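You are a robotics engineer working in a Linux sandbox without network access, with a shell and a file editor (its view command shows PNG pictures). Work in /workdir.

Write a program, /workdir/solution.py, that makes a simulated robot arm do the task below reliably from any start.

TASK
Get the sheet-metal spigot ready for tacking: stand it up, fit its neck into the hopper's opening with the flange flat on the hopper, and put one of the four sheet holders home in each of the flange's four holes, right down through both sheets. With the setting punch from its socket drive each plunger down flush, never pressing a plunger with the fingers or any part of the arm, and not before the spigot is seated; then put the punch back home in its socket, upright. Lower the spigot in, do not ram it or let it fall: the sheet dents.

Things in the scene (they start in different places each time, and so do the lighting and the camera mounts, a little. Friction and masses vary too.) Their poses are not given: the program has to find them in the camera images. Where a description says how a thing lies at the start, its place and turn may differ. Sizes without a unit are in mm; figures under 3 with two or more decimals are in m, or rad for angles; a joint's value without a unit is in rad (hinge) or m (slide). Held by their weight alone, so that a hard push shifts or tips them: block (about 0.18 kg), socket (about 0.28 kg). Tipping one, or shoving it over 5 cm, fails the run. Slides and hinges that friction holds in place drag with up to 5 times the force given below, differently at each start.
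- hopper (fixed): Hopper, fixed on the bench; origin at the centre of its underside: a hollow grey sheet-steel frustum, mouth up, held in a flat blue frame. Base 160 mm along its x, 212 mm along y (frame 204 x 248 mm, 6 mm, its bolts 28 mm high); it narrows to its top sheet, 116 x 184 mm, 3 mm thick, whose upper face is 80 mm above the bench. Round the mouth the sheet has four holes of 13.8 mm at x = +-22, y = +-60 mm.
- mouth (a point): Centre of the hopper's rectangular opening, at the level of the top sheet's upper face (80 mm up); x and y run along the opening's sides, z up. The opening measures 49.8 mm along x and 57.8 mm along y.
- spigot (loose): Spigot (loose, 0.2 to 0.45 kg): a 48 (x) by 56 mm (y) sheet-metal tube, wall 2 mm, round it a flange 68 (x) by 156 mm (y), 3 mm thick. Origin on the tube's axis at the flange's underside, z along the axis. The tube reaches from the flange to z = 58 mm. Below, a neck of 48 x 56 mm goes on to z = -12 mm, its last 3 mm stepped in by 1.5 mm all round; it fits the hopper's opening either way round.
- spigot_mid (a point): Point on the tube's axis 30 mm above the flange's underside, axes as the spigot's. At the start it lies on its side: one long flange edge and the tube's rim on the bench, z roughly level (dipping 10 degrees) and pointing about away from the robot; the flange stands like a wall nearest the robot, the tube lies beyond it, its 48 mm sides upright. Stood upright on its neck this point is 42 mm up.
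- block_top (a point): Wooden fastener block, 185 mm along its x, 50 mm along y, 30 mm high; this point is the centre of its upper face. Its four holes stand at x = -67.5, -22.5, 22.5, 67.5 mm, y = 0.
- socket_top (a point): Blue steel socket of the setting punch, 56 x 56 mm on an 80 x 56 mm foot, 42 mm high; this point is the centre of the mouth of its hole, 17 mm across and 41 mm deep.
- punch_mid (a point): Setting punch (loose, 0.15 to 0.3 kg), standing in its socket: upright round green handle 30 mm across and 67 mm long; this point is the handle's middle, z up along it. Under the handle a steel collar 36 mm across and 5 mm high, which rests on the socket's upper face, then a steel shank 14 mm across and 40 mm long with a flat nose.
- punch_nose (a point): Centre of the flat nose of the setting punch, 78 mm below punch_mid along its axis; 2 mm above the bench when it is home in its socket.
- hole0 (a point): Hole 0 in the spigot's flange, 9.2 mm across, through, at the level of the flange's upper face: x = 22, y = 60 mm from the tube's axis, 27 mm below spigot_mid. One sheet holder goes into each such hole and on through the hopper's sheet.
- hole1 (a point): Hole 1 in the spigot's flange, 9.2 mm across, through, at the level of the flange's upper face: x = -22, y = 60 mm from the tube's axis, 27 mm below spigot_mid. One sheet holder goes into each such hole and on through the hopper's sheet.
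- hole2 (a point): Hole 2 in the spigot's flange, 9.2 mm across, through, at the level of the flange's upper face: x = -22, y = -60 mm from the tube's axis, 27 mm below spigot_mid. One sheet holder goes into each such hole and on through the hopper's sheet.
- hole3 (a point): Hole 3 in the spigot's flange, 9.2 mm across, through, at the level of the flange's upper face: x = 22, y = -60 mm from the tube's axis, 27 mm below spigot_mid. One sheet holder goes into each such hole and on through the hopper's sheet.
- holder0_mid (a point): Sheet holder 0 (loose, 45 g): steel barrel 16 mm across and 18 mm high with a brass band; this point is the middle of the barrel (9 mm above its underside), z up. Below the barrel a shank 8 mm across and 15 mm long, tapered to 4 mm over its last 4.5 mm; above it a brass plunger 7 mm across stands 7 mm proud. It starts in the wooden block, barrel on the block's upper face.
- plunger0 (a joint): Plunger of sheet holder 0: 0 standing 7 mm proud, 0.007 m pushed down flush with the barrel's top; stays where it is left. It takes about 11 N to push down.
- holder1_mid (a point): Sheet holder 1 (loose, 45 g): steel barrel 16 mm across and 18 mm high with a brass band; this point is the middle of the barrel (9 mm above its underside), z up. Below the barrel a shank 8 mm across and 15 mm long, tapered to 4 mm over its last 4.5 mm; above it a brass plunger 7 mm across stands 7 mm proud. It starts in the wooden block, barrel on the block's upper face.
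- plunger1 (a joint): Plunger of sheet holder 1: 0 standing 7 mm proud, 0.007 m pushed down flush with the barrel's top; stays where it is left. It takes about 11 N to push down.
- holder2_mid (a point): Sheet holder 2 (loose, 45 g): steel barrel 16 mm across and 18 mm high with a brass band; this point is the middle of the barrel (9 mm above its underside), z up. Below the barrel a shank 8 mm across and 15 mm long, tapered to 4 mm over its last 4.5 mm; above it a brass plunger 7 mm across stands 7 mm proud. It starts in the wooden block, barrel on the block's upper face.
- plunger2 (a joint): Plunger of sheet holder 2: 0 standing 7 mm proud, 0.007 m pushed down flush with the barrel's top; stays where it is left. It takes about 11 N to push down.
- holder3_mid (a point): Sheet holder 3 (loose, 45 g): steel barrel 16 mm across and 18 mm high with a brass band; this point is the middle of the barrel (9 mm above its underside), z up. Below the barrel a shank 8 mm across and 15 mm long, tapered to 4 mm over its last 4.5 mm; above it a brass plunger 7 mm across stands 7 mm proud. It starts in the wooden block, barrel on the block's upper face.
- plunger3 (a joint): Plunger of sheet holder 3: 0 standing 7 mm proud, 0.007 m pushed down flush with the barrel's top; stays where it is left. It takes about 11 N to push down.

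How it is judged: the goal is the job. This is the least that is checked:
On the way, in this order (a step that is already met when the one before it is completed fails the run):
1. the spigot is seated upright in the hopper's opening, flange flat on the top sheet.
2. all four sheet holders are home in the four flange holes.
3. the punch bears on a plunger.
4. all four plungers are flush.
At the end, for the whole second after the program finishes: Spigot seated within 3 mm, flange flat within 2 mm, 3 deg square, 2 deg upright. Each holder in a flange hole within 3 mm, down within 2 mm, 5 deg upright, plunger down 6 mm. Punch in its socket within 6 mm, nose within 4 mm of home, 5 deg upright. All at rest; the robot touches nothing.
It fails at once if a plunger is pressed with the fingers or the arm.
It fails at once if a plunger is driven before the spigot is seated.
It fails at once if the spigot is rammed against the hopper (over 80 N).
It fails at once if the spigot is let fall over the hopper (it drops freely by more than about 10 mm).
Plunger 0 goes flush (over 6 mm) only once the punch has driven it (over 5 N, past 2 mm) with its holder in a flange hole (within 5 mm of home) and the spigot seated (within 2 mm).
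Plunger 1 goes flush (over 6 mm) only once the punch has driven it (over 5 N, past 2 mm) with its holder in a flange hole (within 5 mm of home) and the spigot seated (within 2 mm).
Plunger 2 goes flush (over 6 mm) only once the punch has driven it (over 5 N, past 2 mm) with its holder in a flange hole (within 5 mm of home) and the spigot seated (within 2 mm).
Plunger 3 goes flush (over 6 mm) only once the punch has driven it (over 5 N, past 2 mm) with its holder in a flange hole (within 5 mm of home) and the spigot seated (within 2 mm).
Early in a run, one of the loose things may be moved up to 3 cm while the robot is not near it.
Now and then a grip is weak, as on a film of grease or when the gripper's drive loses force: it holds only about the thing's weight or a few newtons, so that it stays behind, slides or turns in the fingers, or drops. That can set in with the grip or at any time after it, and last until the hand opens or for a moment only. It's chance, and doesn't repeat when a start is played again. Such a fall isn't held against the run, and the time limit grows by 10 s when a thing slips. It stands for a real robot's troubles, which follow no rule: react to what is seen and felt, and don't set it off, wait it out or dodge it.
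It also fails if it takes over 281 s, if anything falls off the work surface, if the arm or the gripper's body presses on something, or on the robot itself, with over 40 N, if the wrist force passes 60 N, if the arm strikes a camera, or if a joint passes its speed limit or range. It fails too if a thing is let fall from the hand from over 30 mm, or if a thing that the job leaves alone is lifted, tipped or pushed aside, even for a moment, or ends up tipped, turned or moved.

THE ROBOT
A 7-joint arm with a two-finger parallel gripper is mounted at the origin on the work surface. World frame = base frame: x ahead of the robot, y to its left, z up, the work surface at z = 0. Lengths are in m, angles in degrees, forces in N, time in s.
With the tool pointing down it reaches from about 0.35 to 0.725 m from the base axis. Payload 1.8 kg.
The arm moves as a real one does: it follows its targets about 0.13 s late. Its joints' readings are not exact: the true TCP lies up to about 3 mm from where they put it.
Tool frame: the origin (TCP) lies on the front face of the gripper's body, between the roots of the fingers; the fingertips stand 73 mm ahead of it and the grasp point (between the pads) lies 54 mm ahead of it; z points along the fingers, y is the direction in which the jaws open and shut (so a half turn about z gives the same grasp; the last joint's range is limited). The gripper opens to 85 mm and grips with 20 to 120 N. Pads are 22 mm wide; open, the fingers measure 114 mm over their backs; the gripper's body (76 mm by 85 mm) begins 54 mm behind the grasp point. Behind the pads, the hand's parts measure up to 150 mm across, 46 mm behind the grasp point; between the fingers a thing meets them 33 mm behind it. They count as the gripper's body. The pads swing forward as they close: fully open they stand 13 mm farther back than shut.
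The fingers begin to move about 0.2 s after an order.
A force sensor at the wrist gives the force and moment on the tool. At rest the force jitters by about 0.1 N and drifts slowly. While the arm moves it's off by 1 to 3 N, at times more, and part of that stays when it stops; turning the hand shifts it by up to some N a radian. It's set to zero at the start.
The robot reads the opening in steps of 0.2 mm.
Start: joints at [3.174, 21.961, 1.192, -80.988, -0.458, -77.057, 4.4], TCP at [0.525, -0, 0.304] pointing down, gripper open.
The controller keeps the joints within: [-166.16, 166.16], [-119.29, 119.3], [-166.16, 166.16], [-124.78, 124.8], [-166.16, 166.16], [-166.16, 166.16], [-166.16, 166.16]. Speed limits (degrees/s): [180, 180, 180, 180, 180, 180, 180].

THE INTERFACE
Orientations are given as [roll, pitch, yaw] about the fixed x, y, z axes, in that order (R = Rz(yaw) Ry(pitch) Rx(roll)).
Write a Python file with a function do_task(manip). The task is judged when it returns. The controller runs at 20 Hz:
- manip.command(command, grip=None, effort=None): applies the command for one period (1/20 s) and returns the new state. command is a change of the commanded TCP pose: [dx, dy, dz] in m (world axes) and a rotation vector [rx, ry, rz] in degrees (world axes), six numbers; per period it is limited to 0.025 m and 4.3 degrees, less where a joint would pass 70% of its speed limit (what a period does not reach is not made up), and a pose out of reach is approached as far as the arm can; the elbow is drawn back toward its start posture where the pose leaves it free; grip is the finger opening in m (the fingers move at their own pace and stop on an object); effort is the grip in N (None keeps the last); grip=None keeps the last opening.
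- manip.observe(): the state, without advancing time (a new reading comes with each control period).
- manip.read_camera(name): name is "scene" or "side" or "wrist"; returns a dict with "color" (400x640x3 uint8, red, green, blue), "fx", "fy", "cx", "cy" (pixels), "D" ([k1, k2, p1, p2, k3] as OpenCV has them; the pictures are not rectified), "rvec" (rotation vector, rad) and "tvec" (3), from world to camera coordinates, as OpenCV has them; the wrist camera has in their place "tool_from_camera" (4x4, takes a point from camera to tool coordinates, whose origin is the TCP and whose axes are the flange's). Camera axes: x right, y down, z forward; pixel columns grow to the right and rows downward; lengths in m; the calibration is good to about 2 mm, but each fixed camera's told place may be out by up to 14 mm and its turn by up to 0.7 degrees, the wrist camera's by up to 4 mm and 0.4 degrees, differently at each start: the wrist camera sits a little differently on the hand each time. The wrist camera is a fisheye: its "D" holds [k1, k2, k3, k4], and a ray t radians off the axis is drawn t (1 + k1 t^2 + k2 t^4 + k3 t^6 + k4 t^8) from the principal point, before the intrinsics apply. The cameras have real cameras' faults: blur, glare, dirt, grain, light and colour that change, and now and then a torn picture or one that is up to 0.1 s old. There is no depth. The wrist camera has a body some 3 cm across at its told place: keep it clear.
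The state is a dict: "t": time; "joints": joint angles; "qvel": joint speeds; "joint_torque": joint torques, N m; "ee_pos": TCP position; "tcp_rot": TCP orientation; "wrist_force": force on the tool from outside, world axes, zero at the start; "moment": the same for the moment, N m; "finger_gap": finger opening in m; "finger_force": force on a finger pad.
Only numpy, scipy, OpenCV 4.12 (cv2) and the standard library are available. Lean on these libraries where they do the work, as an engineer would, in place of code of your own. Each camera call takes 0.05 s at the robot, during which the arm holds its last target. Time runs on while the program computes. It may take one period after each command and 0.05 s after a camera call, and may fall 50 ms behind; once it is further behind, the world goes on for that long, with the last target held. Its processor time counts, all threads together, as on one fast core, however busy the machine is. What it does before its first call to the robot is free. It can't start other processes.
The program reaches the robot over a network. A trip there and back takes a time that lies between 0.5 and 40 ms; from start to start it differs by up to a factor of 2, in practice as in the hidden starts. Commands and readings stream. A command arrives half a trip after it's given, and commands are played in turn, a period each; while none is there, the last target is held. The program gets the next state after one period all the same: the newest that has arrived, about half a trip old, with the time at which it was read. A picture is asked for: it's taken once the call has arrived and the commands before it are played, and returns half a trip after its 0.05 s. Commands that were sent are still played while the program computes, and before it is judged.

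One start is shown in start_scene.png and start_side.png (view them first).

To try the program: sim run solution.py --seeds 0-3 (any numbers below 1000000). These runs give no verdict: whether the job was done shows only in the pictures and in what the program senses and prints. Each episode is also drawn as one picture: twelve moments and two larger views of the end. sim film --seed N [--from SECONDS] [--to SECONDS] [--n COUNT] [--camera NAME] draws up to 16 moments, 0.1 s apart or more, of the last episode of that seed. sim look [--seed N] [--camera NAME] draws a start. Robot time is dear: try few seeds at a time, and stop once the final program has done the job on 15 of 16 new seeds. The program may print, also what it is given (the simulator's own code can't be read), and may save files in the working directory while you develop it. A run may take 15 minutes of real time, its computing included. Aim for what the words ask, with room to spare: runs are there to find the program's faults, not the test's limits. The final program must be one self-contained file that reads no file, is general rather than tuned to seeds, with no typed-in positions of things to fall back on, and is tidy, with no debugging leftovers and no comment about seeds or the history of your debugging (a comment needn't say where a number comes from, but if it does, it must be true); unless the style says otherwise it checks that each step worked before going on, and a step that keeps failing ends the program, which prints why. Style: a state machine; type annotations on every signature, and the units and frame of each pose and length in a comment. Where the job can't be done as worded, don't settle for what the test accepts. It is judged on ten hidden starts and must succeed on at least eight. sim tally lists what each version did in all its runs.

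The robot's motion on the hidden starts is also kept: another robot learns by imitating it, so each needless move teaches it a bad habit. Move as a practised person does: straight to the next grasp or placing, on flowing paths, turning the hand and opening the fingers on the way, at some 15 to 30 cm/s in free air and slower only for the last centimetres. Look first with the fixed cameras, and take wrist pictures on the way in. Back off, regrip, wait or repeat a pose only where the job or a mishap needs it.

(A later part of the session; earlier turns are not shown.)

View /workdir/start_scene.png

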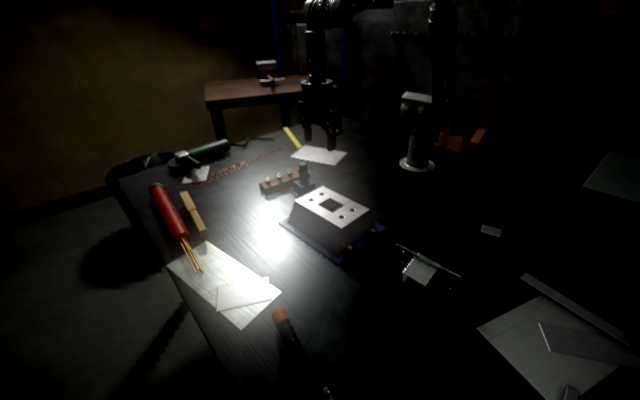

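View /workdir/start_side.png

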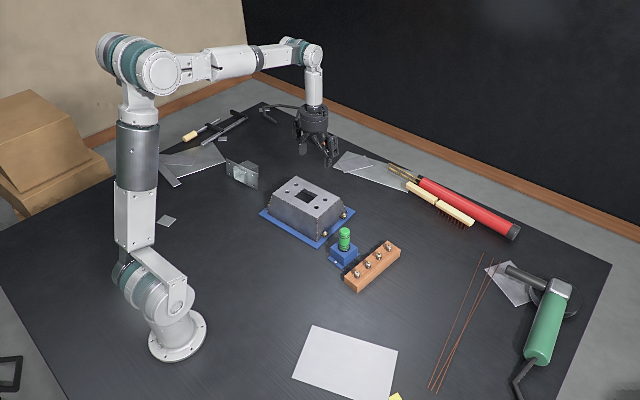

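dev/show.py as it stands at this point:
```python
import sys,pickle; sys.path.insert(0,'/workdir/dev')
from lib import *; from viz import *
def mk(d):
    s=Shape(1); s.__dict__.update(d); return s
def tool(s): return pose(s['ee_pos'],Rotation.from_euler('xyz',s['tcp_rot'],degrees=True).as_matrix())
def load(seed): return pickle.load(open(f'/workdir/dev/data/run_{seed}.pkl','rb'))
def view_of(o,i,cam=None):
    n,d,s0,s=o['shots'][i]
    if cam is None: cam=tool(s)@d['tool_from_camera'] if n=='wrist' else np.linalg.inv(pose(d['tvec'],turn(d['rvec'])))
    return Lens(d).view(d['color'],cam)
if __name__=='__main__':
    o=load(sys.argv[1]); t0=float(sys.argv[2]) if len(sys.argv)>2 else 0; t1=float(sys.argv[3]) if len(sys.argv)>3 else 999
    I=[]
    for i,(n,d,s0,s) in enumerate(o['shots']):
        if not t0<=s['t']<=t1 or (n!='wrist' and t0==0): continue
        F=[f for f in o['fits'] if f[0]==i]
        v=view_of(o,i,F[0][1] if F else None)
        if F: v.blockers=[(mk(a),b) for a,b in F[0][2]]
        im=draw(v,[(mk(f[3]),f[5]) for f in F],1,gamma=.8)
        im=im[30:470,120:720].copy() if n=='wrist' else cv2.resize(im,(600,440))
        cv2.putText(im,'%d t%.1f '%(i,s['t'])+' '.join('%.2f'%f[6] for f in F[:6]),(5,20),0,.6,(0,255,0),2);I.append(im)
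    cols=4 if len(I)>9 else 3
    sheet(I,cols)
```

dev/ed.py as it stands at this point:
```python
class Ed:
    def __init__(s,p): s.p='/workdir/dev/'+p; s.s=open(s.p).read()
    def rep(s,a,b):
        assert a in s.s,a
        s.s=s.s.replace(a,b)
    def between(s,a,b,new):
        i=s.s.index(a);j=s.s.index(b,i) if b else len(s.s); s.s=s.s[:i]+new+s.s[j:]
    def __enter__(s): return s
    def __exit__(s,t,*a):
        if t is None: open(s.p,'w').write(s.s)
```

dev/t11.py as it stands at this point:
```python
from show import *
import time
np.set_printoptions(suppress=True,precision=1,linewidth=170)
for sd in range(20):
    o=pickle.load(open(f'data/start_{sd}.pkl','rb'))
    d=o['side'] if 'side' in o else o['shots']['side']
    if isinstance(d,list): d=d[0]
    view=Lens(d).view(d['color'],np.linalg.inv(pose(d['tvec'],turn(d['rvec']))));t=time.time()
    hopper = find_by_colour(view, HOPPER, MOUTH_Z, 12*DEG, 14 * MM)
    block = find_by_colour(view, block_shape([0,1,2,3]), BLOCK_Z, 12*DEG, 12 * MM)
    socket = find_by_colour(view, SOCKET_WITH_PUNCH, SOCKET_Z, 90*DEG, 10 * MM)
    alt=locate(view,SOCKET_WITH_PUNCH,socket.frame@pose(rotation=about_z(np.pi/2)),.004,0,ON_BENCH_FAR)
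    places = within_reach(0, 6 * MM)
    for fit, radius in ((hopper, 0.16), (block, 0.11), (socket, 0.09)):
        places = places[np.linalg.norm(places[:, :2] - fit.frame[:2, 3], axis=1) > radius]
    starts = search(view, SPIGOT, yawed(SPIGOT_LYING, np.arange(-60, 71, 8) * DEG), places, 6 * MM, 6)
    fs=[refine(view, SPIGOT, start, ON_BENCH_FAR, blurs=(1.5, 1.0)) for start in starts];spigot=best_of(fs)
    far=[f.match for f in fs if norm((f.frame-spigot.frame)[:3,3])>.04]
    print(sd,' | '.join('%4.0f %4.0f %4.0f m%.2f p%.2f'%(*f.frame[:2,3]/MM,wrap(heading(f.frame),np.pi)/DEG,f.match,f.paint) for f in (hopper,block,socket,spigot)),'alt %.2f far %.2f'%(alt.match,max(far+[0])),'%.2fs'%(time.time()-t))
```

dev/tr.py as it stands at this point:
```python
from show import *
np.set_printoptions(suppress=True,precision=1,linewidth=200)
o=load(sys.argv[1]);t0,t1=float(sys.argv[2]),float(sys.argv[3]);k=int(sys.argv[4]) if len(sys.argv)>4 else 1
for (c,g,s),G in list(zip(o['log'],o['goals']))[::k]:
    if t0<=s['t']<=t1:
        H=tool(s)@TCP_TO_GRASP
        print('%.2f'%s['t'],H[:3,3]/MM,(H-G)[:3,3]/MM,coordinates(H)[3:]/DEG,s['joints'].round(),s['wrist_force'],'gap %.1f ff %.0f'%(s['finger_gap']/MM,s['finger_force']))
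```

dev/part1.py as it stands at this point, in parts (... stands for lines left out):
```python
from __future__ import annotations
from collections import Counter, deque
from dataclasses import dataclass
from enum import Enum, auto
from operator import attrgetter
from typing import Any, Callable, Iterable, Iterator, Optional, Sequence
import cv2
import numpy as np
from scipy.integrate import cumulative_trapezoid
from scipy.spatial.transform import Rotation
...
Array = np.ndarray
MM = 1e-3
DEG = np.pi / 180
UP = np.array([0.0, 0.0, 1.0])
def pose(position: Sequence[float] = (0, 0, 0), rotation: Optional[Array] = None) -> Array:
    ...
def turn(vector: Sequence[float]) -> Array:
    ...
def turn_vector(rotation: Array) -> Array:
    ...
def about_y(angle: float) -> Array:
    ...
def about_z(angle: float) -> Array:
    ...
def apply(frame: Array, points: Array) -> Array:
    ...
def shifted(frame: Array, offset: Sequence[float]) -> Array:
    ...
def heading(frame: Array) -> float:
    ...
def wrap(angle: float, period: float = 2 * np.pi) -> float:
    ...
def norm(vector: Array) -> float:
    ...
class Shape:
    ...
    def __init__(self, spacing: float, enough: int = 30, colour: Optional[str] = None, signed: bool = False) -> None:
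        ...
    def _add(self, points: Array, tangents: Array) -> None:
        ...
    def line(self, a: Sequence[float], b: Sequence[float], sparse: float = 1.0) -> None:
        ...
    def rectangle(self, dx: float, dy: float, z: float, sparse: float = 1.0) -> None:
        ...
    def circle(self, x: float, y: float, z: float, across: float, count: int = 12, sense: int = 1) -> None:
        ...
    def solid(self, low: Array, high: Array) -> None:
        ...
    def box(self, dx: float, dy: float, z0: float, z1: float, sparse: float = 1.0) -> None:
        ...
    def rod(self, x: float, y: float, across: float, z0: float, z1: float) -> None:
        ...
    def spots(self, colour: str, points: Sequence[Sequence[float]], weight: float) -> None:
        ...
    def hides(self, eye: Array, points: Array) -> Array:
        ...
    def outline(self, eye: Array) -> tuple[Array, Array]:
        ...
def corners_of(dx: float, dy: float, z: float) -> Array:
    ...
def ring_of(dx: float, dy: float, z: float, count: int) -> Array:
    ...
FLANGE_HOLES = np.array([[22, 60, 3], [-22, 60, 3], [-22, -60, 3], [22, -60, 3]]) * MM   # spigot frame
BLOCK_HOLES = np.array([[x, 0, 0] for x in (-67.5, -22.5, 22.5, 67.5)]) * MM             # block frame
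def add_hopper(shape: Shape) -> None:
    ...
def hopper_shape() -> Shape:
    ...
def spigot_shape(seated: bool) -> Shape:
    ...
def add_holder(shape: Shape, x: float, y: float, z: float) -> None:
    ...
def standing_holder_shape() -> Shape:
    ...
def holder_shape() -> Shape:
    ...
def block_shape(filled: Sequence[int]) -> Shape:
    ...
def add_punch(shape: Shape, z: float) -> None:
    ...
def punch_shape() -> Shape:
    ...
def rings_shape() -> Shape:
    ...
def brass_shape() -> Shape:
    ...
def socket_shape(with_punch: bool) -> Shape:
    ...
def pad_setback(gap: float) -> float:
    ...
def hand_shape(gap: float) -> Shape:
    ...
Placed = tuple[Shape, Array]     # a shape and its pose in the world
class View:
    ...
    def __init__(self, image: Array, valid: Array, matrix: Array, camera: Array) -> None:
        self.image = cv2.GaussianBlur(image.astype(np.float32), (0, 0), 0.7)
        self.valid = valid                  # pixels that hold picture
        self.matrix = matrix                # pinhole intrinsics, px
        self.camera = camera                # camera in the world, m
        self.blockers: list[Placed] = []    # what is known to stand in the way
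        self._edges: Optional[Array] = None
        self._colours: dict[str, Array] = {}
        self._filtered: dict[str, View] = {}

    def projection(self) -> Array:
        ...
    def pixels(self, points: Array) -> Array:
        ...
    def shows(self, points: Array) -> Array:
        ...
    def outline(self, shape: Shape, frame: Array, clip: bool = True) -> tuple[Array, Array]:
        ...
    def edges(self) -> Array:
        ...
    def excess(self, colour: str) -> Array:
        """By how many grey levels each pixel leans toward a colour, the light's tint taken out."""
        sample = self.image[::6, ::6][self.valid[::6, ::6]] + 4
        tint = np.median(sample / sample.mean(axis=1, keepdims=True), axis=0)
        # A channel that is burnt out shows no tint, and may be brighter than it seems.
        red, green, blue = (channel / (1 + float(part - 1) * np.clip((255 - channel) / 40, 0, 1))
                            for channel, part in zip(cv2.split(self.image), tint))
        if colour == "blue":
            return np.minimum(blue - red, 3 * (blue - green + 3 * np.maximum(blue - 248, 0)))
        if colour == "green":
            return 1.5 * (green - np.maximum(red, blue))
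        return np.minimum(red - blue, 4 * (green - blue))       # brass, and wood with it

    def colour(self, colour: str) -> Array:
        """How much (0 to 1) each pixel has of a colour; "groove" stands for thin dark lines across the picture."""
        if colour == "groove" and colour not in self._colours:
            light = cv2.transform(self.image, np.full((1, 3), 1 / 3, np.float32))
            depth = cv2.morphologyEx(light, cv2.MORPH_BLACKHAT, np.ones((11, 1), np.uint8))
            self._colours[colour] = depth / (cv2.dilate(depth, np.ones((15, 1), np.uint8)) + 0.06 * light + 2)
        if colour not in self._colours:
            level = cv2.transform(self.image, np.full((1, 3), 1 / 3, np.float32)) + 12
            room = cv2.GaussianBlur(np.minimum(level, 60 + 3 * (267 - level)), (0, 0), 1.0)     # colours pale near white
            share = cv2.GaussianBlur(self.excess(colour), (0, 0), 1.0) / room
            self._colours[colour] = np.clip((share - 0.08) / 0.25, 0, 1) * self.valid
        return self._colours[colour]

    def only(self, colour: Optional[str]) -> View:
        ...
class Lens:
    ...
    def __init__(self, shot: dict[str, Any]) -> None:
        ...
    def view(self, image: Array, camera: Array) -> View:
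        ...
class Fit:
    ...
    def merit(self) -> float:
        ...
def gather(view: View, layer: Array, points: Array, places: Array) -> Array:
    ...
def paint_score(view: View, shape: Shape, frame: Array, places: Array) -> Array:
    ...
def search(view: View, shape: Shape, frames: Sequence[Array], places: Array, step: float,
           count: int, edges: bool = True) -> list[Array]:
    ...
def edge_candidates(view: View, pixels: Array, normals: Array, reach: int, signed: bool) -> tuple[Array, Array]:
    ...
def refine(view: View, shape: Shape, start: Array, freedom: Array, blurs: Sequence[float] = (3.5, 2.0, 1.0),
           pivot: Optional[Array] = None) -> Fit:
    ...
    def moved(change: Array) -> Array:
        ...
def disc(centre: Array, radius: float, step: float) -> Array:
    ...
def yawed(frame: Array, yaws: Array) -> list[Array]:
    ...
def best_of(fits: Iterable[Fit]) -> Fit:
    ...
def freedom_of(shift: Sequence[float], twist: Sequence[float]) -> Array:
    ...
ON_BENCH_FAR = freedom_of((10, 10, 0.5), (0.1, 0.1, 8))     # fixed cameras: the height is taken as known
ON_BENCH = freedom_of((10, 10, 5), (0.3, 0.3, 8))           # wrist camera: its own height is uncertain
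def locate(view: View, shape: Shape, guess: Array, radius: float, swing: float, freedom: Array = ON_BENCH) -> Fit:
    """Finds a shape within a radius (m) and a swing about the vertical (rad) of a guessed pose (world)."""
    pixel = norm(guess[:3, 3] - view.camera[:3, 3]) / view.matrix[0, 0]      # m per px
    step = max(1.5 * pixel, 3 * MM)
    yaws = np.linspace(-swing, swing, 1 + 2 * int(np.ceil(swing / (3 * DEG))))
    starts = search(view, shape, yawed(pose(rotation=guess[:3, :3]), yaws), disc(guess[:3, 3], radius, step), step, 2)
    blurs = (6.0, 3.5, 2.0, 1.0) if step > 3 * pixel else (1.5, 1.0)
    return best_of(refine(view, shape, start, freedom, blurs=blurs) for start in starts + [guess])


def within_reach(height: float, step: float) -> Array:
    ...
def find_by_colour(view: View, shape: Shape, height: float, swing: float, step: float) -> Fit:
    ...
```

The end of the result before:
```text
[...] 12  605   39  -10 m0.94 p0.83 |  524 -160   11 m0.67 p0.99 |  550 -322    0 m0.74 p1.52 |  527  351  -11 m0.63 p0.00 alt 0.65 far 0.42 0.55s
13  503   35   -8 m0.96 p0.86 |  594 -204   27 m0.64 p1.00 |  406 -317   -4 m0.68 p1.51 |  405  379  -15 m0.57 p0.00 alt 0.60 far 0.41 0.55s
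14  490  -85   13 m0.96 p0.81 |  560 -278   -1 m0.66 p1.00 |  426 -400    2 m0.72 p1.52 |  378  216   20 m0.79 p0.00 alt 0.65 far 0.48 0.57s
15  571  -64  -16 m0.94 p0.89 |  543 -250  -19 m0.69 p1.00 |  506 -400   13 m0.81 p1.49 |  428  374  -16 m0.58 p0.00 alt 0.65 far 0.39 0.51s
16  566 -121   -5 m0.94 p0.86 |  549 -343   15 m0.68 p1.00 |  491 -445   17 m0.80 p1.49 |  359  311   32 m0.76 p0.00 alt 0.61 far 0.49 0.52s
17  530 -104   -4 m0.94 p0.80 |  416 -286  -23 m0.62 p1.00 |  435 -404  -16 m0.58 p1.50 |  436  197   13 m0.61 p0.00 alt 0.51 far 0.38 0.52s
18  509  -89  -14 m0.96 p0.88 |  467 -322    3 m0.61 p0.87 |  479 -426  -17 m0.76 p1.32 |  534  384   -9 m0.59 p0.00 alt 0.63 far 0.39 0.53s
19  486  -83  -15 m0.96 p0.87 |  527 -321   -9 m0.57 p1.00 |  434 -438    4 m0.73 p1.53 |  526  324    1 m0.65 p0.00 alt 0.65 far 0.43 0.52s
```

```bash
cd /workdir/dev && cat > t12.py <<'E'
from show import *
np.set_printoptions(suppress=True,precision=1,linewidth=170)
PIN=freedom_of((10,10,.3),(.1,.1,8))
I=[]
for sd in sys.argv[1:]:
    o=load(sd);blk=None
    for f in o['fits']:
        if o['shots'][f[0]][0]!='wrist': continue
        z=f[4][2,3];n=len(f[3]['rods'])
        if abs(z-.03)<1e-6 and f[3]['paint'] and len(f[3]['points'])>150: sh=block_shape(range(4-n//2,4));nm='block'
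        elif abs(z-.042)<1e-6: sh=SOCKET_WITH_PUNCH if n else SOCKET;nm='socket'
        else: continue
        g=f[4]
        if nm=='socket': g=level(g,z)@pose(rotation=about_z(wrap(heading(g),np.pi/2)-heading(g)))
        out=[]
        for boost in (1,3):
            v=view_of(o,f[0],f[1]);v.blockers=[(mk(a),b) for a,b in f[2]]
            for c in ('blue','green','brass'): v.colour(c)
            L=v.image.mean(2,keepdims=True);v.image=L+boost*(v.image-L)
            a=locate(v,sh,g,.045 if sh is not SOCKET else .01,12*DEG if sh is not SOCKET else 3*DEG,PIN)
            out.append('%s %4.0f m%.2f p%.2f'%(a.frame[:3,3]/MM,heading(a.frame)/DEG,a.match,a.paint))
            if boost==1 and sd==sys.argv[1]: I.append(draw(v,[(sh,a.frame)],1.5,(460,360),gamma=1.5))
        print(sd,f[0],nm,f[5][:3,3]/MM,'|',' | '.join(out))
sheet(I[:16],4)
E
python3 t12.py 0a 9a
```

View /workdir/m.png

```text
0a 15 block [ 438.4 -387.4   27.3] | [ 437.7 -387.6   29.6]  -32 m0.47 p0.20 | [ 437.9 -387.7   29.4]  -32 m0.48 p0.22
0a 20 block [ 437.6 -386.8   29.4] | [ 437.6 -386.9   29.8]  -32 m0.57 p0.71 | [ 437.6 -386.9   29.8]  -32 m0.57 p0.71
0a 24 block [ 435.6 -385.9   29.7] | [ 435.7 -386.1   29.8]  -31 m0.50 p0.02 | [ 435.8 -386.1   29.8]  -31 m0.51 p0.02
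0a 28 block [ 441.4 -397.1   36. ] | [ 436.9 -393.3   30. ]  -31 m0.39 p0.10 | [ 439.  -394.6   30. ]  -32 m0.28 p0.10
0a 29 block [ 435.8 -392.6   34.8] | [ 437.5 -392.7   29.9]  -31 m0.42 p0.10 | [ 434.2 -384.9   29.9]  -31 m0.53 p0.03
0a 34 socket [ 503.8 -121.7   42.2] | [ 503.7 -122.    42.1]  -11 m0.57 p0.00 | [ 503.8 -121.9   42. ]  -11 m0.51 p0.00
0a 35 socket [ 504.  -121.4   44. ] | [ 503.9 -121.4   42.1]  -11 m0.57 p0.01 | [ 503.9 -121.3   42.1]  -11 m0.51 p0.01
0a 36 socket [ 503.7 -121.6   42.8] | [ 503.6 -121.7   42.1]  -11 m0.57 p0.00 | [ 503.6 -121.7   42.1]  -11 m0.51 p0.00
0a 38 socket [ 503.8 -121.8   42.5] | [ 503.7 -122.1   42.1]  -11 m0.53 p0.00 | [ 503.7 -122.    42.1]  -11 m0.49 p0.00
0a 39 socket [ 504.  -121.5   43.8] | [ 503.9 -121.5   42.1]  -11 m0.58 p0.09 | [ 503.9 -121.4   42.1]  -10 m0.52 p0.08
0a 49 socket [ 498.2 -128.7   47.7] | [ 502.  -121.8   42. ]  -11 m0.55 p0.00 | [ 502.1 -121.8   42. ]  -11 m0.53 p0.00
0a 52 socket [ 497.6 -130.1   48.9] | [ 501.9 -121.4   42. ]  -10 m0.60 p0.00 | [ 502.  -121.5   42. ]  -11 m0.56 p0.00
9a 12 block [ 426.6 -311.4   29.9] | [ 426.6 -311.4   29.9]   -4 m0.60 p0.99 | [ 426.6 -311.3   29.9]   -4 m0.56 p0.99
9a 17 block [ 425.6 -311.1   30. ] | [ 425.6 -311.1   30. ]   -4 m0.63 p0.89 | [ 425.7 -311.    30. ]   -4 m0.60 p0.89
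9a 22 block [ 424.3 -310.3   30.4] | [ 424.3 -310.2   30.1]   -4 m0.64 p0.94 | [ 424.3 -310.2   30.1]   -4 m0.62 p0.91
9a 27 block [ 422.8 -309.    30.1] | [ 422.8 -309.1   30. ]   -4 m0.66 p0.87 | [ 422.9 -309.1   30.1]   -4 m0.61 p0.88
9a 32 socket [ 544.  -158.2   41.8] | [ 544.2 -158.6   42. ]   10 m0.55 p1.52 | [ 544.2 -158.5   42. ]   10 m0.53 p1.52
9a 38 socket [ 541.1 -156.3   40.1] | [ 541.4 -157.    42. ]   10 m0.68 p0.52 | [ 541.4 -157.    42. ]   10 m0.63 p0.52
```

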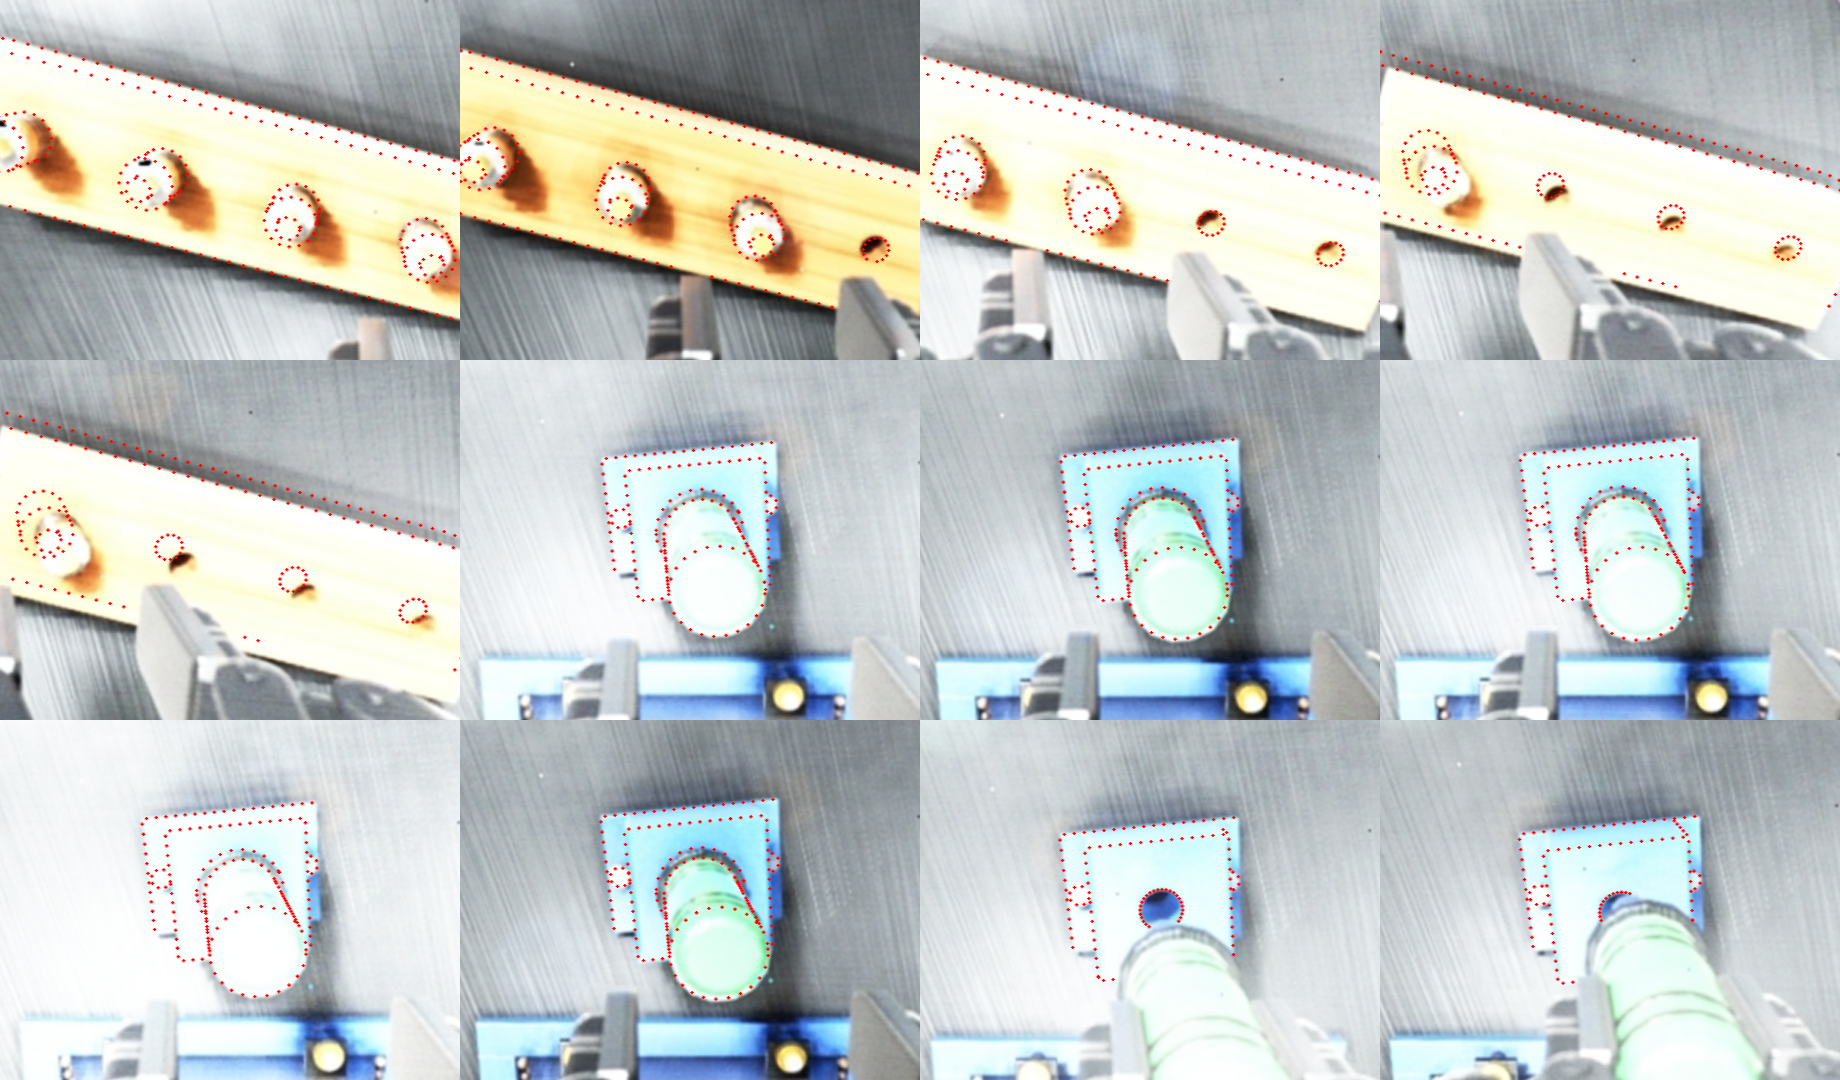

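```bash
cd /workdir/dev && cat > t13.py <<'E'
from show import *
np.set_printoptions(suppress=True,precision=1,linewidth=170)
o=load('0a')
for i,sh in ((28,block_shape([3])),(29,block_shape([3])),(34,SOCKET_WITH_PUNCH),(49,SOCKET)):
    f=[f for f in o['fits'] if f[0]==i][-1];v=view_of(o,i,f[1]);v.blockers=[(mk(a),b) for a,b in f[2]]
    print(i,o['shots'][i][1]['color'].reshape(-1,3).max(0),np.median(v.image[v.valid],axis=0))
    g=f[4] if i!=29 else g
    for c,p,w in sh.paint:
        uv=v.pixels(apply(g,p)).astype(int);print(c,w,[tuple(v.image[min(max(y,0),499),min(max(x,0),799)].astype(int).tolist()) for x,y in uv[:5]])
    if i<30:
        for b in ((2,1),(3.5,2,1),(6,3.5,2,1)):
            a=refine(v,sh,g,freedom_of((10,10,.3),(.1,.1,8)),b);print(b,a.frame[:3,3]/MM,a.match)
E
python3 t13.py
```

```text
28 [198 198 198] [162.1 164.7 165.6]
brass 1.0 [(197, 197, 191), (197, 197, 191), (197, 197, 189), (197, 197, 192), (197, 197, 193)]
brass -1.0 [(175, 178, 179), (176, 178, 181), (172, 176, 180), (177, 181, 183), (133, 136, 138)]
(2, 1) [ 435.6 -387.3   29.8] 0.401853311802417
(3.5, 2, 1) [ 432.7 -389.    30. ] 0.3074674350718994
(6, 3.5, 2, 1) [ 432.7 -389.1   30. ] 0.3036018970586942
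29 [198 198 198] [162.9 164.5 165.1]
brass 1.0 [(197, 197, 189), (197, 197, 192), (197, 197, 189), (197, 197, 192), (197, 197, 191)]
brass -1.0 [(178, 181, 183), (180, 183, 186), (169, 173, 175), (177, 180, 182), (153, 157, 158)]
(2, 1) [ 434.2 -384.9   29.9] 0.5389498352512043
(3.5, 2, 1) [ 434.2 -384.9   29.9] 0.5407046140588311
(6, 3.5, 2, 1) [ 433.4 -386.1   30. ] 0.35630793813283745
34 [198 198 198] [172.3 176.  178.2]
blue 0.7 [(195, 197, 197), (184, 197, 197), (167, 194, 179), (196, 197, 197), (177, 197, 197)]
green 1.0 [(193, 197, 197), (195, 197, 197), (195, 197, 197), (195, 197, 197)]
green -1.0 [(171, 176, 179), (195, 196, 196), (173, 196, 197), (180, 197, 197), (163, 166, 168)]
49 [198 198 198] [165.1 168.7 170.5]
blue 0.7 [(195, 197, 197), (194, 197, 197), (191, 197, 195), (192, 197, 195), (175, 196, 197)]
```

```bash
cd /workdir/dev && python3 - <<'E'
from ed import Ed
with Ed('part1.py') as e:
    e.rep("np.clip((255 - channel) / 40, 0, 1)","np.clip((self.white - channel) / 40, 0, 1)")
    e.rep("3 * np.maximum(blue - 248, 0)","3 * np.maximum(blue - self.white + 6, 0)")
    e.rep("60 + 3 * (267 - level)","30 + 3 * (self.white + 12 - level)")
    e.rep("        self.valid = valid                  # pixels","        self.white = max(float(self.image.max()), 180.0)    # grey level at which the picture burns out\n        self.valid = valid                  # pixels")
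    e.rep('''    blurs = (6.0, 3.5, 2.0, 1.0) if step > 3 * pixel else (1.5, 1.0)
    return best_of(refine(view, shape, start, freedom, blurs=blurs) for start in starts + [guess])
''','''    if step < 3 * pixel:
        return best_of(refine(view, shape, start, freedom, (1.5, 1.0)) for start in starts + [guess])
    rough = best_of(refine(view, shape, start, freedom, (6.0, 3.5, 2.0, 1.0)) for start in starts + [guess])
    # From close by, an edge is easily taken for the one next to it: the neighbourhood is gone through finely.
    places = disc(rough.frame[:3, 3], min(radius, 12 * MM), 1 * MM)
    starts = search(view, shape, [pose(rotation=rough.frame[:3, :3])], places, 1 * MM, 3)
    return best_of([rough] + [refine(view, shape, start, freedom / 2, (1.5, 1.0)) for start in starts])
''')
E
cat part1.py part2.py part3.py > lib.py; sed -i 's/for boost in (1,3)/for boost in (1,)/; s/^            a=locate/            import time;t=time.time();a=locate/; s/a.match,a.paint))$/a.match,a.paint)+" %.3f"%(time.time()-t))/' t12.py; python3 t12.py 0a 9a; python3 t11.py | cut -c1-130 | head -8
```

```text
0a 15 block [ 438.4 -387.4   27.3] | [ 437.8 -387.6   29.4]  -32 m0.48 p0.82 0.136
0a 20 block [ 437.6 -386.8   29.4] | [ 437.6 -386.9   29.7]  -32 m0.58 p0.95 0.114
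0a 24 block [ 435.6 -385.9   29.7] | [ 435.7 -386.1   29.8]  -31 m0.50 p0.44 0.106
0a 28 block [ 441.4 -397.1   36. ] | [ 433.4 -385.7   30. ]  -32 m0.38 p0.47 0.092
0a 29 block [ 435.8 -392.6   34.8] | [ 434.3 -384.9   30. ]  -31 m0.54 p0.51 0.092
0a 34 socket [ 503.8 -121.7   42.2] | [ 503.7 -122.    42.1]  -11 m0.56 p0.36 0.086
0a 35 socket [ 504.  -121.4   44. ] | [ 503.9 -121.4   42.1]  -11 m0.57 p0.72 0.092
0a 36 socket [ 503.7 -121.6   42.8] | [ 503.6 -121.7   42.1]  -11 m0.58 p0.45 0.085
0a 38 socket [ 503.8 -121.8   42.5] | [ 503.6 -122.1   42.1]  -11 m0.53 p0.15 0.090
0a 39 socket [ 504.  -121.5   43.8] | [ 503.8 -121.5   42.1]  -11 m0.58 p0.94 0.090
0a 49 socket [ 498.2 -128.7   47.7] | [ 501.9 -121.8   42. ]  -11 m0.55 p0.29 0.069
0a 52 socket [ 497.6 -130.1   48.9] | [ 501.9 -121.4   42. ]  -10 m0.61 p0.35 0.068
9a 12 block [ 426.6 -311.4   29.9] | [ 426.6 -311.4   29.9]   -4 m0.60 p0.99 0.140
9a 17 block [ 425.6 -311.1   30. ] | [ 425.6 -311.1   30. ]   -4 m0.63 p0.89 0.124
9a 22 block [ 424.3 -310.3   30.4] | [ 424.2 -310.2   30.1]   -4 m0.64 p0.95 0.102
9a 27 block [ 422.8 -309.    30.1] | [ 422.8 -309.    30. ]   -4 m0.67 p0.96 0.096
9a 32 socket [ 544.  -158.2   41.8] | [ 544.2 -158.6   42. ]   10 m0.56 p1.52 0.094
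9a 38 socket [ 541.1 -156.3   40.1] | [ 541.4 -157.    42. ]   10 m0.69 p0.52 0.068
0  548   62  -17 m0.91 p0.81 |  424 -389  -32 m0.56 p1.00 |  488 -128  -13 m0.63 p1.52 |  416  342    7 m0.65 p0.00 alt 0.52 far 0
1  651    4   15 m0.84 p0.77 |  477 -204  -11 m0.58 p1.00 |  587 -342   -0 m0.71 p1.52 |  519  306  -17 m0.63 p0.00 alt 0.64 far 0
2  631  -18  -14 m0.91 p0.81 |  469 -420  -37 m0.57 p0.98 |  578 -221    4 m0.73 p1.52 |  501  412  -13 m0.53 p0.00 alt 0.60 far 0
3  462   52    3 m0.94 p0.85 |  507 -277   22 m0.67 p1.00 |  444 -156   15 m0.72 p1.52 |  466  322    2 m0.64 p0.00 alt 0.61 far 0
4  683   84  -14 m0.69 p0.91 |  500 -307  -21 m0.55 p1.00 |  600 -238   -6 m0.68 p1.52 |  512  219  -24 m0.55 p0.00 alt 0.60 far 0
5  708   -9   -7 m0.83 p0.87 |  459 -444    5 m0.71 p1.00 |  612 -235   12 m0.71 p1.29 |  495  244  -35 m0.58 p0.00 alt 0.60 far 0
6  670  -46   -4 m0.86 p0.86 |  413 -366   -8 m0.65 p1.00 |  620 -264    9 m0.65 p1.41 |  409  363    6 m0.57 p0.00 alt 0.58 far 0
7  592   26   -9 m0.93 p0.87 |  569 -157  -15 m0.55 p0.99 |  519 -328    2 m0.73 p1.39 |  525  335   25 m0.62 p0.00 alt 0.62 far 0
```

```bash
cd /workdir/dev; python3 tr.py 0a 85.2 88 1 | cut -c1-170 | awk '{$0=$0; print}' | sed 's/\[ *-\?[0-9]*\. .*\.\] \[/[/' | head -60;  python3 tr.py 0a 103 104.2 | cut -c1-170;python3 tr.py 0a 22.8 25 2| cut -c1-170; python3 tr.py 0a 33.3 34.8 2| cut -c1-170
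```

```text
85.20 [ 499.3 -127.   136.7] [1.2 1.9 5.4] [-106.2   -0.2    0. ] [ 2.6 -5.5 -2.8] gap 27.7 ff 118
85.25 [ 498.7 -128.3  134.8] [0.5 0.6 5.8] [-106.2   -0.2    0. ] [ 2.8 -5.8 -3. ] gap 27.7 ff 118
85.30 [ 498.3 -129.2  132.8] [ 0.1 -0.4  3.8] [-106.3   -0.2    0. ] [ 2.5 -6.1 -2.8] gap 27.7 ff 118
85.35 [ 497.9 -129.9  130.8] [-0.3 -1.   1.8] [-106.4   -0.1   -0. ] [ 2.6 -5.7 -2.7] gap 27.7 ff 118
85.40 [ 497.5 -130.6  129.6] [-0.7 -1.8  0.7] [-106.5   -0.1   -0. ] [ 2.5 -5.4 -2.8] gap 27.7 ff 118
85.45 [ 497.3 -131.6  129.2] [-0.9 -2.7  0.2] [-106.5   -0.2   -0. ] [ 3.1 -6.2 -3.1] gap 27.7 ff 118
85.50 [ 497.5 -131.6  129.2] [-0.7 -2.8  0.2] [-106.5   -0.2    0. ] [ 2.8 -6.4 -2.6] gap 27.7 ff 118
85.55 [ 497.8 -130.5  129. ] [-0.4 -1.6 -0. ] [-106.5   -0.1    0. ] [ 2.8 -6.  -2.8] gap 27.7 ff 118
85.60 [ 2.8 -5.4 -2.6] gap 27.7 ff 118
85.65 [ 498.2 -129.3  128.9] [ 2.9 -6.1 -2.6] gap 27.7 ff 118
85.70 [ 498.3 -128.6  128.8] [0.1 0.2 2. ] [-106.3   -0.1   -0. ] [ 3.  -5.7 -2.5] gap 27.7 ff 118
85.75 [ 498.4 -128.3  128.6] [0.2 0.6 4.1] [-106.2   -0.1    0. ] [ 3.  -5.6 -1.5] gap 27.7 ff 118
85.80 [ 498.4 -128.2  128.5] [0.2 0.7 6.2] [-106.2   -0.1    0. ] [ 1.5 -5.1  5.4] gap 27.7 ff 119
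85.92 [ 499.5 -128.6  128.2] [1.3 0.2 5.5] [-106.6   -0.3    0.3] [-0.6 -3.4 18.1] gap 27.7 ff 121
85.97 [ 499.9 -128.7  128.2] [1.7 0.2 4.5] [-106.5   -0.3    0.3] [-0.6 -3.2 19.2] gap 27.7 ff 121
86.02 [ 499.8 -128.8  128.2] [1.7 0.  2.4] [-106.6   -0.3    0.3] [-0.8 -3.5 19.4] gap 27.7 ff 121
86.07 [ 499.9 -128.7  128.2] [1.7 0.1 0.2] [-106.5   -0.3    0.3] [-0.8 -3.3 19.6] gap 27.7 ff 121
86.12 [ 499.8 -128.8  128.2] [ 1.7  0.1 -1.8] [-106.5   -0.3    0.3] [ 0.4 -3.9 17.5] gap 27.7 ff 121
86.17 [ 499.8 -128.6  128.3] [ 1.6  0.2 -2.8] [-106.5   -0.4    0.3] [ 3.  -5.  11.2] gap 27.7 ff 120
86.22 [ 499.8 -128.6  128.4] [ 1.6  0.3 -3.1] [-106.5   -0.4    0.3] [ 3.1 -5.3  7.3] gap 27.7 ff 120
86.27 [ 499.8 -128.6  128.4] [ 1.6  0.3 -3.1] [-106.5   -0.4    0.3] [ 3.7 -5.8  4.2] gap 27.7 ff 119
86.32 [ 499.7 -128.5  128.5] [ 1.6  0.6 -3. ] [-106.5   -0.4    0.3] [ 4.8 -6.4  2.6] gap 27.7 ff 119
86.37 [ 498.9 -128.2  128.5] [ 3.9 -5.9  2.8] gap 27.7 ff 119
86.42 [ 498.2 -128.1  128.5] [ 0.5  2.5 -3. ] [-106.4   -0.3   -0.1] [ 3.6 -5.8  1.6] gap 27.7 ff 119
86.47 [ 497.7 -128.1  128.5] [ 3.7 -5.8  0.5] gap 27.7 ff 119
86.52 [ 497.4 -128.3  128.5] [-0.2  2.3 -0.7] [-106.4   -0.1   -0.2] [ 3.5 -5.3  1.2] gap 27.7 ff 119
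86.57 [ 497.4 -128.5  128.5] [-0.3  2.1 -0.7] [-106.4   -0.    -0.2] [ 3.4 -5.   1.6] gap 27.7 ff 119
86.62 [ 497.4 -128.6  128.5] [-0.3  2.1 -0.7] [-106.4    0.    -0.2] [ 3.3 -4.8  2.6] gap 27.7 ff 119
86.67 [ 497.4 -128.6  128.5] [-0.3  2.  -0.7] [-106.4    0.    -0.2] [ 3.1 -4.7  2.8] gap 27.7 ff 119
86.72 [ 497.4 -128.7  128.5] [-0.3  1.9 -0.7] [-106.4    0.1   -0.2] [ 3.1 -4.8  1.9] gap 27.7 ff 119
86.77 [ 497.3 -128.8  128.5] [-0.3  1.8 -0.7] [-106.4    0.1   -0.2] [ 2.9 -4.6  1.2] gap 27.7 ff 119
86.82 [ 497.3 -129.6  128.6] [-0.4  1.  -0.7] [-106.4   -0.    -0.1] [ 2.8 -4.9  0.7] gap 27.7 ff 119
86.87 [ 497.2 -130.4  128.6] [-0.5  0.2 -0.7] [-106.3   -0.1   -0.1] [ 2.4 -5.2 -0.1] gap 27.7 ff 119
86.92 [ 497.2 -130.8  128.6] [-0.5 -0.2 -0.7] [-106.4   -0.2   -0.1] [ 2.7 -5.6 -0.3] gap 27.7 ff 119
86.97 [ 497.2 -130.8  128.6] [-0.5 -0.2  1.6] [-106.4   -0.1   -0.1] [ 3.  -5.5 -0.3] gap 27.7 ff 119
87.02 [ 497.2 -130.8  128.6] [-0.5 -0.2  3.8] [-106.3   -0.1   -0.1] [ 2.8 -5.3 -0.2] gap 27.7 ff 119
87.07 [ 497.2 -130.8  128.5] [-0.5 -0.2  6.1] [-106.3   -0.1   -0.1] [ 1.9 -5.   1.1] gap 27.7 ff 119
87.12 [ 498.3 -131.4  128.5] [ 0.7 -0.8  8.3] [-106.3   -0.2    0.1] [ 2.8 -5.2  2.6] gap 27.7 ff 119
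87.17 [ 498.9 -131.9  128.4] [ 1.3 -1.3 10.4] [-106.3   -0.2    0.3] [ 0.8 -4.2 10.9] gap 27.7 ff 120
87.28 [ 500.1 -132.7  128.2] [ 2.5 -2.1  9.7] [-106.3   -0.3    0.6] [-1.4 -2.6 24.4] gap 27.7 ff 121
87.33 [ 500.5 -132.9  128.2] [ 2.8 -2.3  8.6] [-106.2   -0.4    0.7] [-1.8 -2.6 25. ] gap 27.7 ff 121
87.38 [ 500.6 -133.   128.2] [ 2.9 -2.4  8.1] [-106.2   -0.4    0.7] [-1.7 -2.7 24.8] gap 27.7 ff 121
87.43 [ 500.6 -133.   128.2] [ 2.9 -2.4  6.8] [-106.2   -0.4    0.7] [-1.9 -2.8 24.8] gap 27.7 ff 121
87.48 [ 500.6 -133.   128.2] [ 2.9 -2.4  4.2] [-106.2   -0.4    0.7] [-1.8 -2.7 24.9] gap 27.7 ff 121
87.53 [ 500.6 -133.   128.2] [ 2.9 -2.4  0.8] [-106.2   -0.4    0.7] [-0.4 -3.4 21.9] gap 27.7 ff 121
87.58 [ 500.5 -132.8  128.3] [ 2.8 -2.2 -2.5] [-106.2   -0.4    0.7] [ 2.8 -4.9 13.1] gap 27.7 ff 120
87.63 [ 500.5 -132.8  128.5] [ 2.8 -2.2 -5. ] [-106.2   -0.3    0.7] [ 2.9 -5.8  5.5] gap 27.7 ff 119
87.68 [ 499.2 -132.3  128.6] [ 1.5 -1.6 -6.1] [-106.3   -0.3    0.4] [ 4.1 -6.4 -1.2] gap 27.7 ff 119
87.73 [ 496.3 -130.6  128.9] [-1.3 -0.  -6.4] [-106.5   -0.    -0.2] [ 2.9 -4.7 -3.1] gap 27.7 ff 119
87.78 [ 494.4 -130.5  130. ] [-3.3  0.1 -5.5] [-106.4   -0.1   -0.5] [ 1.5 -5.7 -3.6] gap 27.7 ff 119
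87.83 [ 495.5 -131.2  131.6] [-2.2 -0.6 -4.5] [-106.3   -0.2   -0.3] [ 3.1 -6.5 -2.3] gap 27.7 ff 119
87.88 [ 496.9 -131.3  132.9] [-0.8 -0.7 -4.3] [-106.4   -0.1   -0.1] [ 2.7 -6.  -2.4] gap 27.7 ff 119
87.93 [ 497.7 -131.3  133.9] [ 3.  -5.7 -2.5] gap 27.7 ff 119
87.98 [ 497.4 -131.2  135.1] [-0.3 -0.6 -6.8] [-106.4   -0.1   -0. ] [ 2.4 -5.9 -2.9] gap 27.7 ff 119
103.02 [ 494.7 -133.   129.3] [-3.3 -4.6 -2.2] [-106.4   -0.2   -0.3] [-10.  27.  -1. -94.   0. -59.  95.] [ 2.5 -5.7 -2.9] gap 27.7 ff 119
103.07 [ 495.2 -133.   129.7] [-3.3 -6.2 -1.8] [-106.6   -0.2   -0.2] [-10.  27.  -1. -94.   0. -59.  95.] [ 3.  -5.5 -2.9] gap 27.7 ff 119
103.12 [ 495.7 -132.6  129.9] [-2.8 -5.8  0.6] [-106.7   -0.1   -0.2] [-10.  27.  -1. -94.   0. -59.  96.] [ 2.9 -5.9 -3.2] gap 27.7 ff 119
103.17 [ 496.1 -132.3  130. ] [-2.5 -5.5  0.7] [-106.7   -0.2   -0.1] [-10.  27.  -1. -94.   0. -59.  96.] [ 3.  -6.5 -3.1] gap 27.7 ff 119
103.22 [ 496.6 -131.   130. ] [-1.9 -4.2  0.8] [-106.7   -0.2   -0.1] [-10.  27.  -1. -94.   0. -59.  96.] [ 2.9 -6.  -2.3] gap 27.7 ff 119
103.27 [ 497.4 -128.9  129.8] [-1.1 -2.1  0.5] [-106.7   -0.    -0.1] [-10.  27.  -1. -94.   0. -59.  96.] [ 3.1 -5.2 -3. ] gap 27.7 ff 119
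103.32 [ 498.1 -127.7  129.9] [-0.4 -0.9  0.7] [-106.4   -0.1    0. ] [-10.  27.  -1. -94.   0. -59.  96.] [ 2.8 -5.3 -2.5] gap 27.7 ff 119
103.37 [ 498.7 -126.7  129.9] [0.2 0.1 0.7] [-106.3   -0.1    0.1] [-10.  27.  -1. -94.   0. -59.  96.] [ 3.  -5.7 -2.7] gap 27.7 ff 119
103.42 [ 499.1 -125.   129.8] [0.5 1.7 0.6] [-106.2   -0.     0.1] [-10.  27.  -1. -94.   0. -59.  96.] [ 2.9 -5.6 -2.8] gap 27.7 ff 119
103.47 [ 499.3 -124.2  129.7] [0.8 2.6 0.5] [-106.2    0.1    0. ] [-10.  27.  -1. -94.   0. -59.  96.] [ 3.2 -4.9 -2.9] gap 27.7 ff 118
103.52 [ 499.2 -125.1  129.8] [0.7 1.7 0.6] [-106.1   -0.1    0.1] [-10.  27.  -1. -94.   0. -59.  96.] [ 3.  -5.5 -3. ] gap 27.7 ff 118
103.57 [ 499.1 -126.3  130. ] [0.6 0.5 0.8] [-106.1   -0.2    0.1] [-10.  27.  -1. -94.   0. -59.  96.] [ 3.  -6.4 -2.9] gap 27.7 ff 118
103.62 [ 499.  -126.2  129.9] [0.4 0.6 0.6] [-106.2   -0.1    0.1] [-10.  27.  -1. -94.   0. -59.  96.] [ 2.7 -5.7 -3. ] gap 27.7 ff 118
103.67 [ 498.8 -126.7  129.8] [0.2 0.1 2.9] [-106.3   -0.1    0.1] [-10.  27.  -1. -94.   0. -59.  96.] [ 2.6 -5.4 -3.1] gap 27.7 ff 118
103.72 [ 498.8 -127.3  130. ] [ 0.2 -0.5  5.2] [-106.2   -0.2    0.1] [-10.  27.  -1. -94.   0. -59.  96.] [ 2.8 -6.2 -2.5] gap 27.7 ff 118
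103.77 [ 499.1 -127.1  129.7] [ 0.6 -0.3  7.3] [-106.3   -0.1    0.1] [-10.  27.  -1. -94.   0. -59.  96.] [ 3.  -5.3 -2.3] gap 27.7 ff 118
103.82 [ 499.5 -127.4  128.7] [ 1.  -0.6  8.5] [-106.3   -0.2    0.2] [-10.  27.  -1. -94.   0. -59.  96.] [ 3.  -5.7 -1.6] gap 27.7 ff 118
103.87 [ 500.  -127.7  128.3] [ 1.4 -0.9 10.3] [-106.2   -0.2    0.3] [-10.  27.  -1. -94.   0. -59.  96.] [ 0.8 -4.4 10.3] gap 27.7 ff 120
103.98 [ 501.2 -127.9  128. ] [ 2.7 -1.1  9.5] [-105.9   -0.5    0.5] [-10.  27.  -1. -94.  -0. -58.  96.] [-2.3 -3.1 26.6] gap 27.7 ff 121
104.03 [ 501.4 -128.1  128. ] [ 2.9 -1.3  9. ] [-106.    -0.4    0.6] [-10.  27.  -1. -94.  -0. -58.  96.] [-2.6 -2.7 27.3] gap 27.7 ff 122
22.98 [561.5  72.4 138.9] [-0.1  1.   0.3] [-16.2  -0.2  -0. ] [ 10.  32.   2. -84.  -1. -64.  28.] [ 0.9 -0.2 -4. ] gap 55.1 ff 100
23.07 [561.8  71.6 138.8] [0.2 0.8 2.3] [-16.3  -0.2  -0. ] [ 10.  32.   2. -84.  -1. -64.  28.] [ 1.2 -0.6 -3.3] gap 55.1 ff 100
23.18 [561.6  71.3 137.2] [0.  1.1 3.4] [-16.3  -0.2  -0. ] [ 10.  32.   2. -84.  -1. -64.  28.] [ 0.6  0.  -3.9] gap 55.1 ff 100
23.27 [561.6  70.6 134.7] [-0.   0.6  2.8] [-16.3  -0.1  -0. ] [ 10.  32.   2. -84.  -1. -64.  28.] [ 0.9 -0.2 -4. ] gap 55.1 ff 100
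23.38 [561.6  69.8 132.5] [ 0.  -0.1  2.7] [-16.3  -0.1  -0. ] [ 10.  32.   2. -85.  -1. -63.  28.] [ 1.2 -0.2 -3.8] gap 55.1 ff 100
23.48 [561.6  69.5 130.5] [ 0.  -0.4  2.6] [-16.3  -0.1  -0. ] [ 10.  32.   2. -85.  -1. -63.  28.] [ 1.1 -0.5 -3.8] gap 55.1 ff 100
23.57 [561.7  69.5 128.5] [ 0.1 -0.4  2.6] [-16.4  -0.1   0. ] [ 10.  32.   2. -85.  -1. -63.  28.] [ 1.4 -0.3 -3.8] gap 55.1 ff 100
23.68 [561.7  69.3 126.5] [ 0.1 -0.7  2.7] [-16.4  -0.1  -0. ] [ 10.  32.   2. -85.  -1. -63.  28.] [ 0.5 -0.4 -3.7] gap 55.1 ff 100
23.77 [561.7  69.1 124.5] [ 0.1 -0.9  2.7] [-16.4  -0.1  -0. ] [ 10.  32.   2. -85.  -1. -62.  28.] [ 1.2 -0.1 -3.5] gap 55.1 ff 100
23.88 [561.7  68.9 122.5] [ 0.1 -1.   2.7] [-16.4  -0.1   0. ] [ 10.  33.   2. -85.  -1. -62.  28.] [ 1.2 -0.3 -3.5] gap 55.1 ff 100
23.98 [561.8  68.8 120.9] [ 0.2 -1.1  3.1] [-16.4  -0.2  -0.1] [ 10.  33.   2. -85.  -1. -62.  28.] [ 0.4 -0.  -0.7] gap 55.1 ff 100
24.07 [562.5  69.  120.5] [ 0.9 -0.9  3.7] [-16.6  -0.4  -0.2] [ 10.  33.   2. -85.  -2. -62.  29.] [-0.1  0.   3.4] gap 55.1 ff 101
24.24 [563.1  68.9 120.2] [ 1.5 -1.   3.4] [-16.6  -0.5  -0.2] [ 10.  33.   2. -85.  -2. -61.  29.] [-0.8  0.1  8.5] gap 55.1 ff 101
24.34 [563.2  68.9 120.2] [ 1.6 -1.   3.4] [-16.6  -0.5  -0.2] [ 10.  33.   2. -85.  -2. -61.  29.] [-1.  -0.1  8.6] gap 55.1 ff 101
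24.44 [563.   71.7 117.2] [1.4 1.7 0.4] [-16.7  -0.3   0.5] [ 10.  33.   2. -86.  -1. -61.  28.] [ 0.6  1.3 -0.7] gap 65.6 ff 0
24.54 [562.7  70.9 117. ] [1.1 1.  0.2] [-16.5  -0.3   0.3] [ 10.  33.   2. -86.  -1. -61.  28.] [0.8 0.6 0.4] gap 75.8 ff 0
24.64 [562.3  70.  116.9] [0.8 0.1 0.1] [-16.4  -0.3   0.1] [ 10.  33.   2. -86.  -1. -61.  28.] [1.2 0.1 0.3] gap 76.0 ff 0
33.34 [525.8  20.5 125.8] [-0.  -0.2  4. ] [-106.3   -0.    -0. ] [  6.  28.   1. -92.  -0. -59. 113.] [ 3.3 -5.9 -0.1] gap 12.8 ff 49
33.44 [525.9  20.6 122.8] [ 0.1 -0.1  4.1] [-106.3   -0.     0. ] [  6.  28.   1. -93.  -0. -59. 113.] [ 3.  -5.9 -0.2] gap 12.8 ff 49
33.54 [525.9  20.6 119.8] [ 0.  -0.1  4.1] [-106.3   -0.     0. ] [  6.  29.   1. -93.  -0. -59. 113.] [ 2.7 -6.1 -0.1] gap 12.8 ff 49
33.64 [525.8  20.6 116.9] [ 0.  -0.1  4.1] [-106.3   -0.     0. ] [  6.  29.   1. -93.  -0. -58. 113.] [ 3.2 -5.7  1.5] gap 12.8 ff 49
33.74 [525.6  20.  114.8] [-0.2 -0.7  4.3] [-106.2   -0.2   -0. ] [  6.  29.   1. -93.  -1. -58. 113.] [ 3.  -6.1  2.5] gap 12.8 ff 49
33.84 [525.4  18.9 112.2] [-0.5 -1.8  3.2] [-106.4   -0.2   -0.1] [  6.  29.   1. -93.  -0. -58. 113.] [ 2.8 -6.3  4.2] gap 12.8 ff 49
33.94 [525.4  17.7 109.9] [-0.5 -3.   2.4] [-106.6   -0.1   -0.1] [  6.  29.   1. -93.  -0. -57. 113.] [ 2.7 -6.2  2.7] gap 12.8 ff 49
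34.04 [525.7  17.7 108.7] [-0.2 -3.   2.7] [-106.4   -0.2    0. ] [  6.  29.   0. -94.  -1. -57. 113.] [ 1.6 -6.5  7. ] gap 12.8 ff 49
34.21 [526.4  17.4 108.4] [ 0.6 -3.3  2.4] [-105.8   -0.3    0.2] [  6.  29.   0. -94.  -1. -57. 112.] [ 0.7 -6.4 11. ] gap 12.8 ff 50
34.31 [526.5  17.5 108.4] [ 0.7 -3.3  2.4] [-105.8   -0.3    0.2] [  6.  29.   0. -94.  -1. -57. 112.] [ 0.7 -6.4 11.1] gap 12.8 ff 50
34.41 [526.   19.9 106.4] [ 0.1 -0.8  0.4] [-105.8    0.1   -0. ] [  6.  30.   0. -94.  -0. -57. 112.] [ 1.4 -4.9  5.6] gap 23.7 ff 2
34.51 [526.5  22.9 105.1] [ 0.7  2.2 -0.9] [-105.7    0.2    0.1] [  6.  30.   0. -94.  -0. -56. 112.] [ 3.6 -5.1 -0.2] gap 30.0 ff 0
34.61 [526.1  22.8 105.1] [ 0.3  2.1 -1. ] [-105.8    0.1    0.1] [  6.  30.   0. -94.  -0. -57. 112.] [ 2.5 -6.4 -0.1] gap 30.0 ff 0
34.77 [525.7  21.6 105.1] [-0.1  0.9 -1.2] [-106.    0.   -0.] [  6.  30.   0. -94.  -0. -57. 113.] [ 3.3 -5.8  0.3] gap 30.0 ff 0
```

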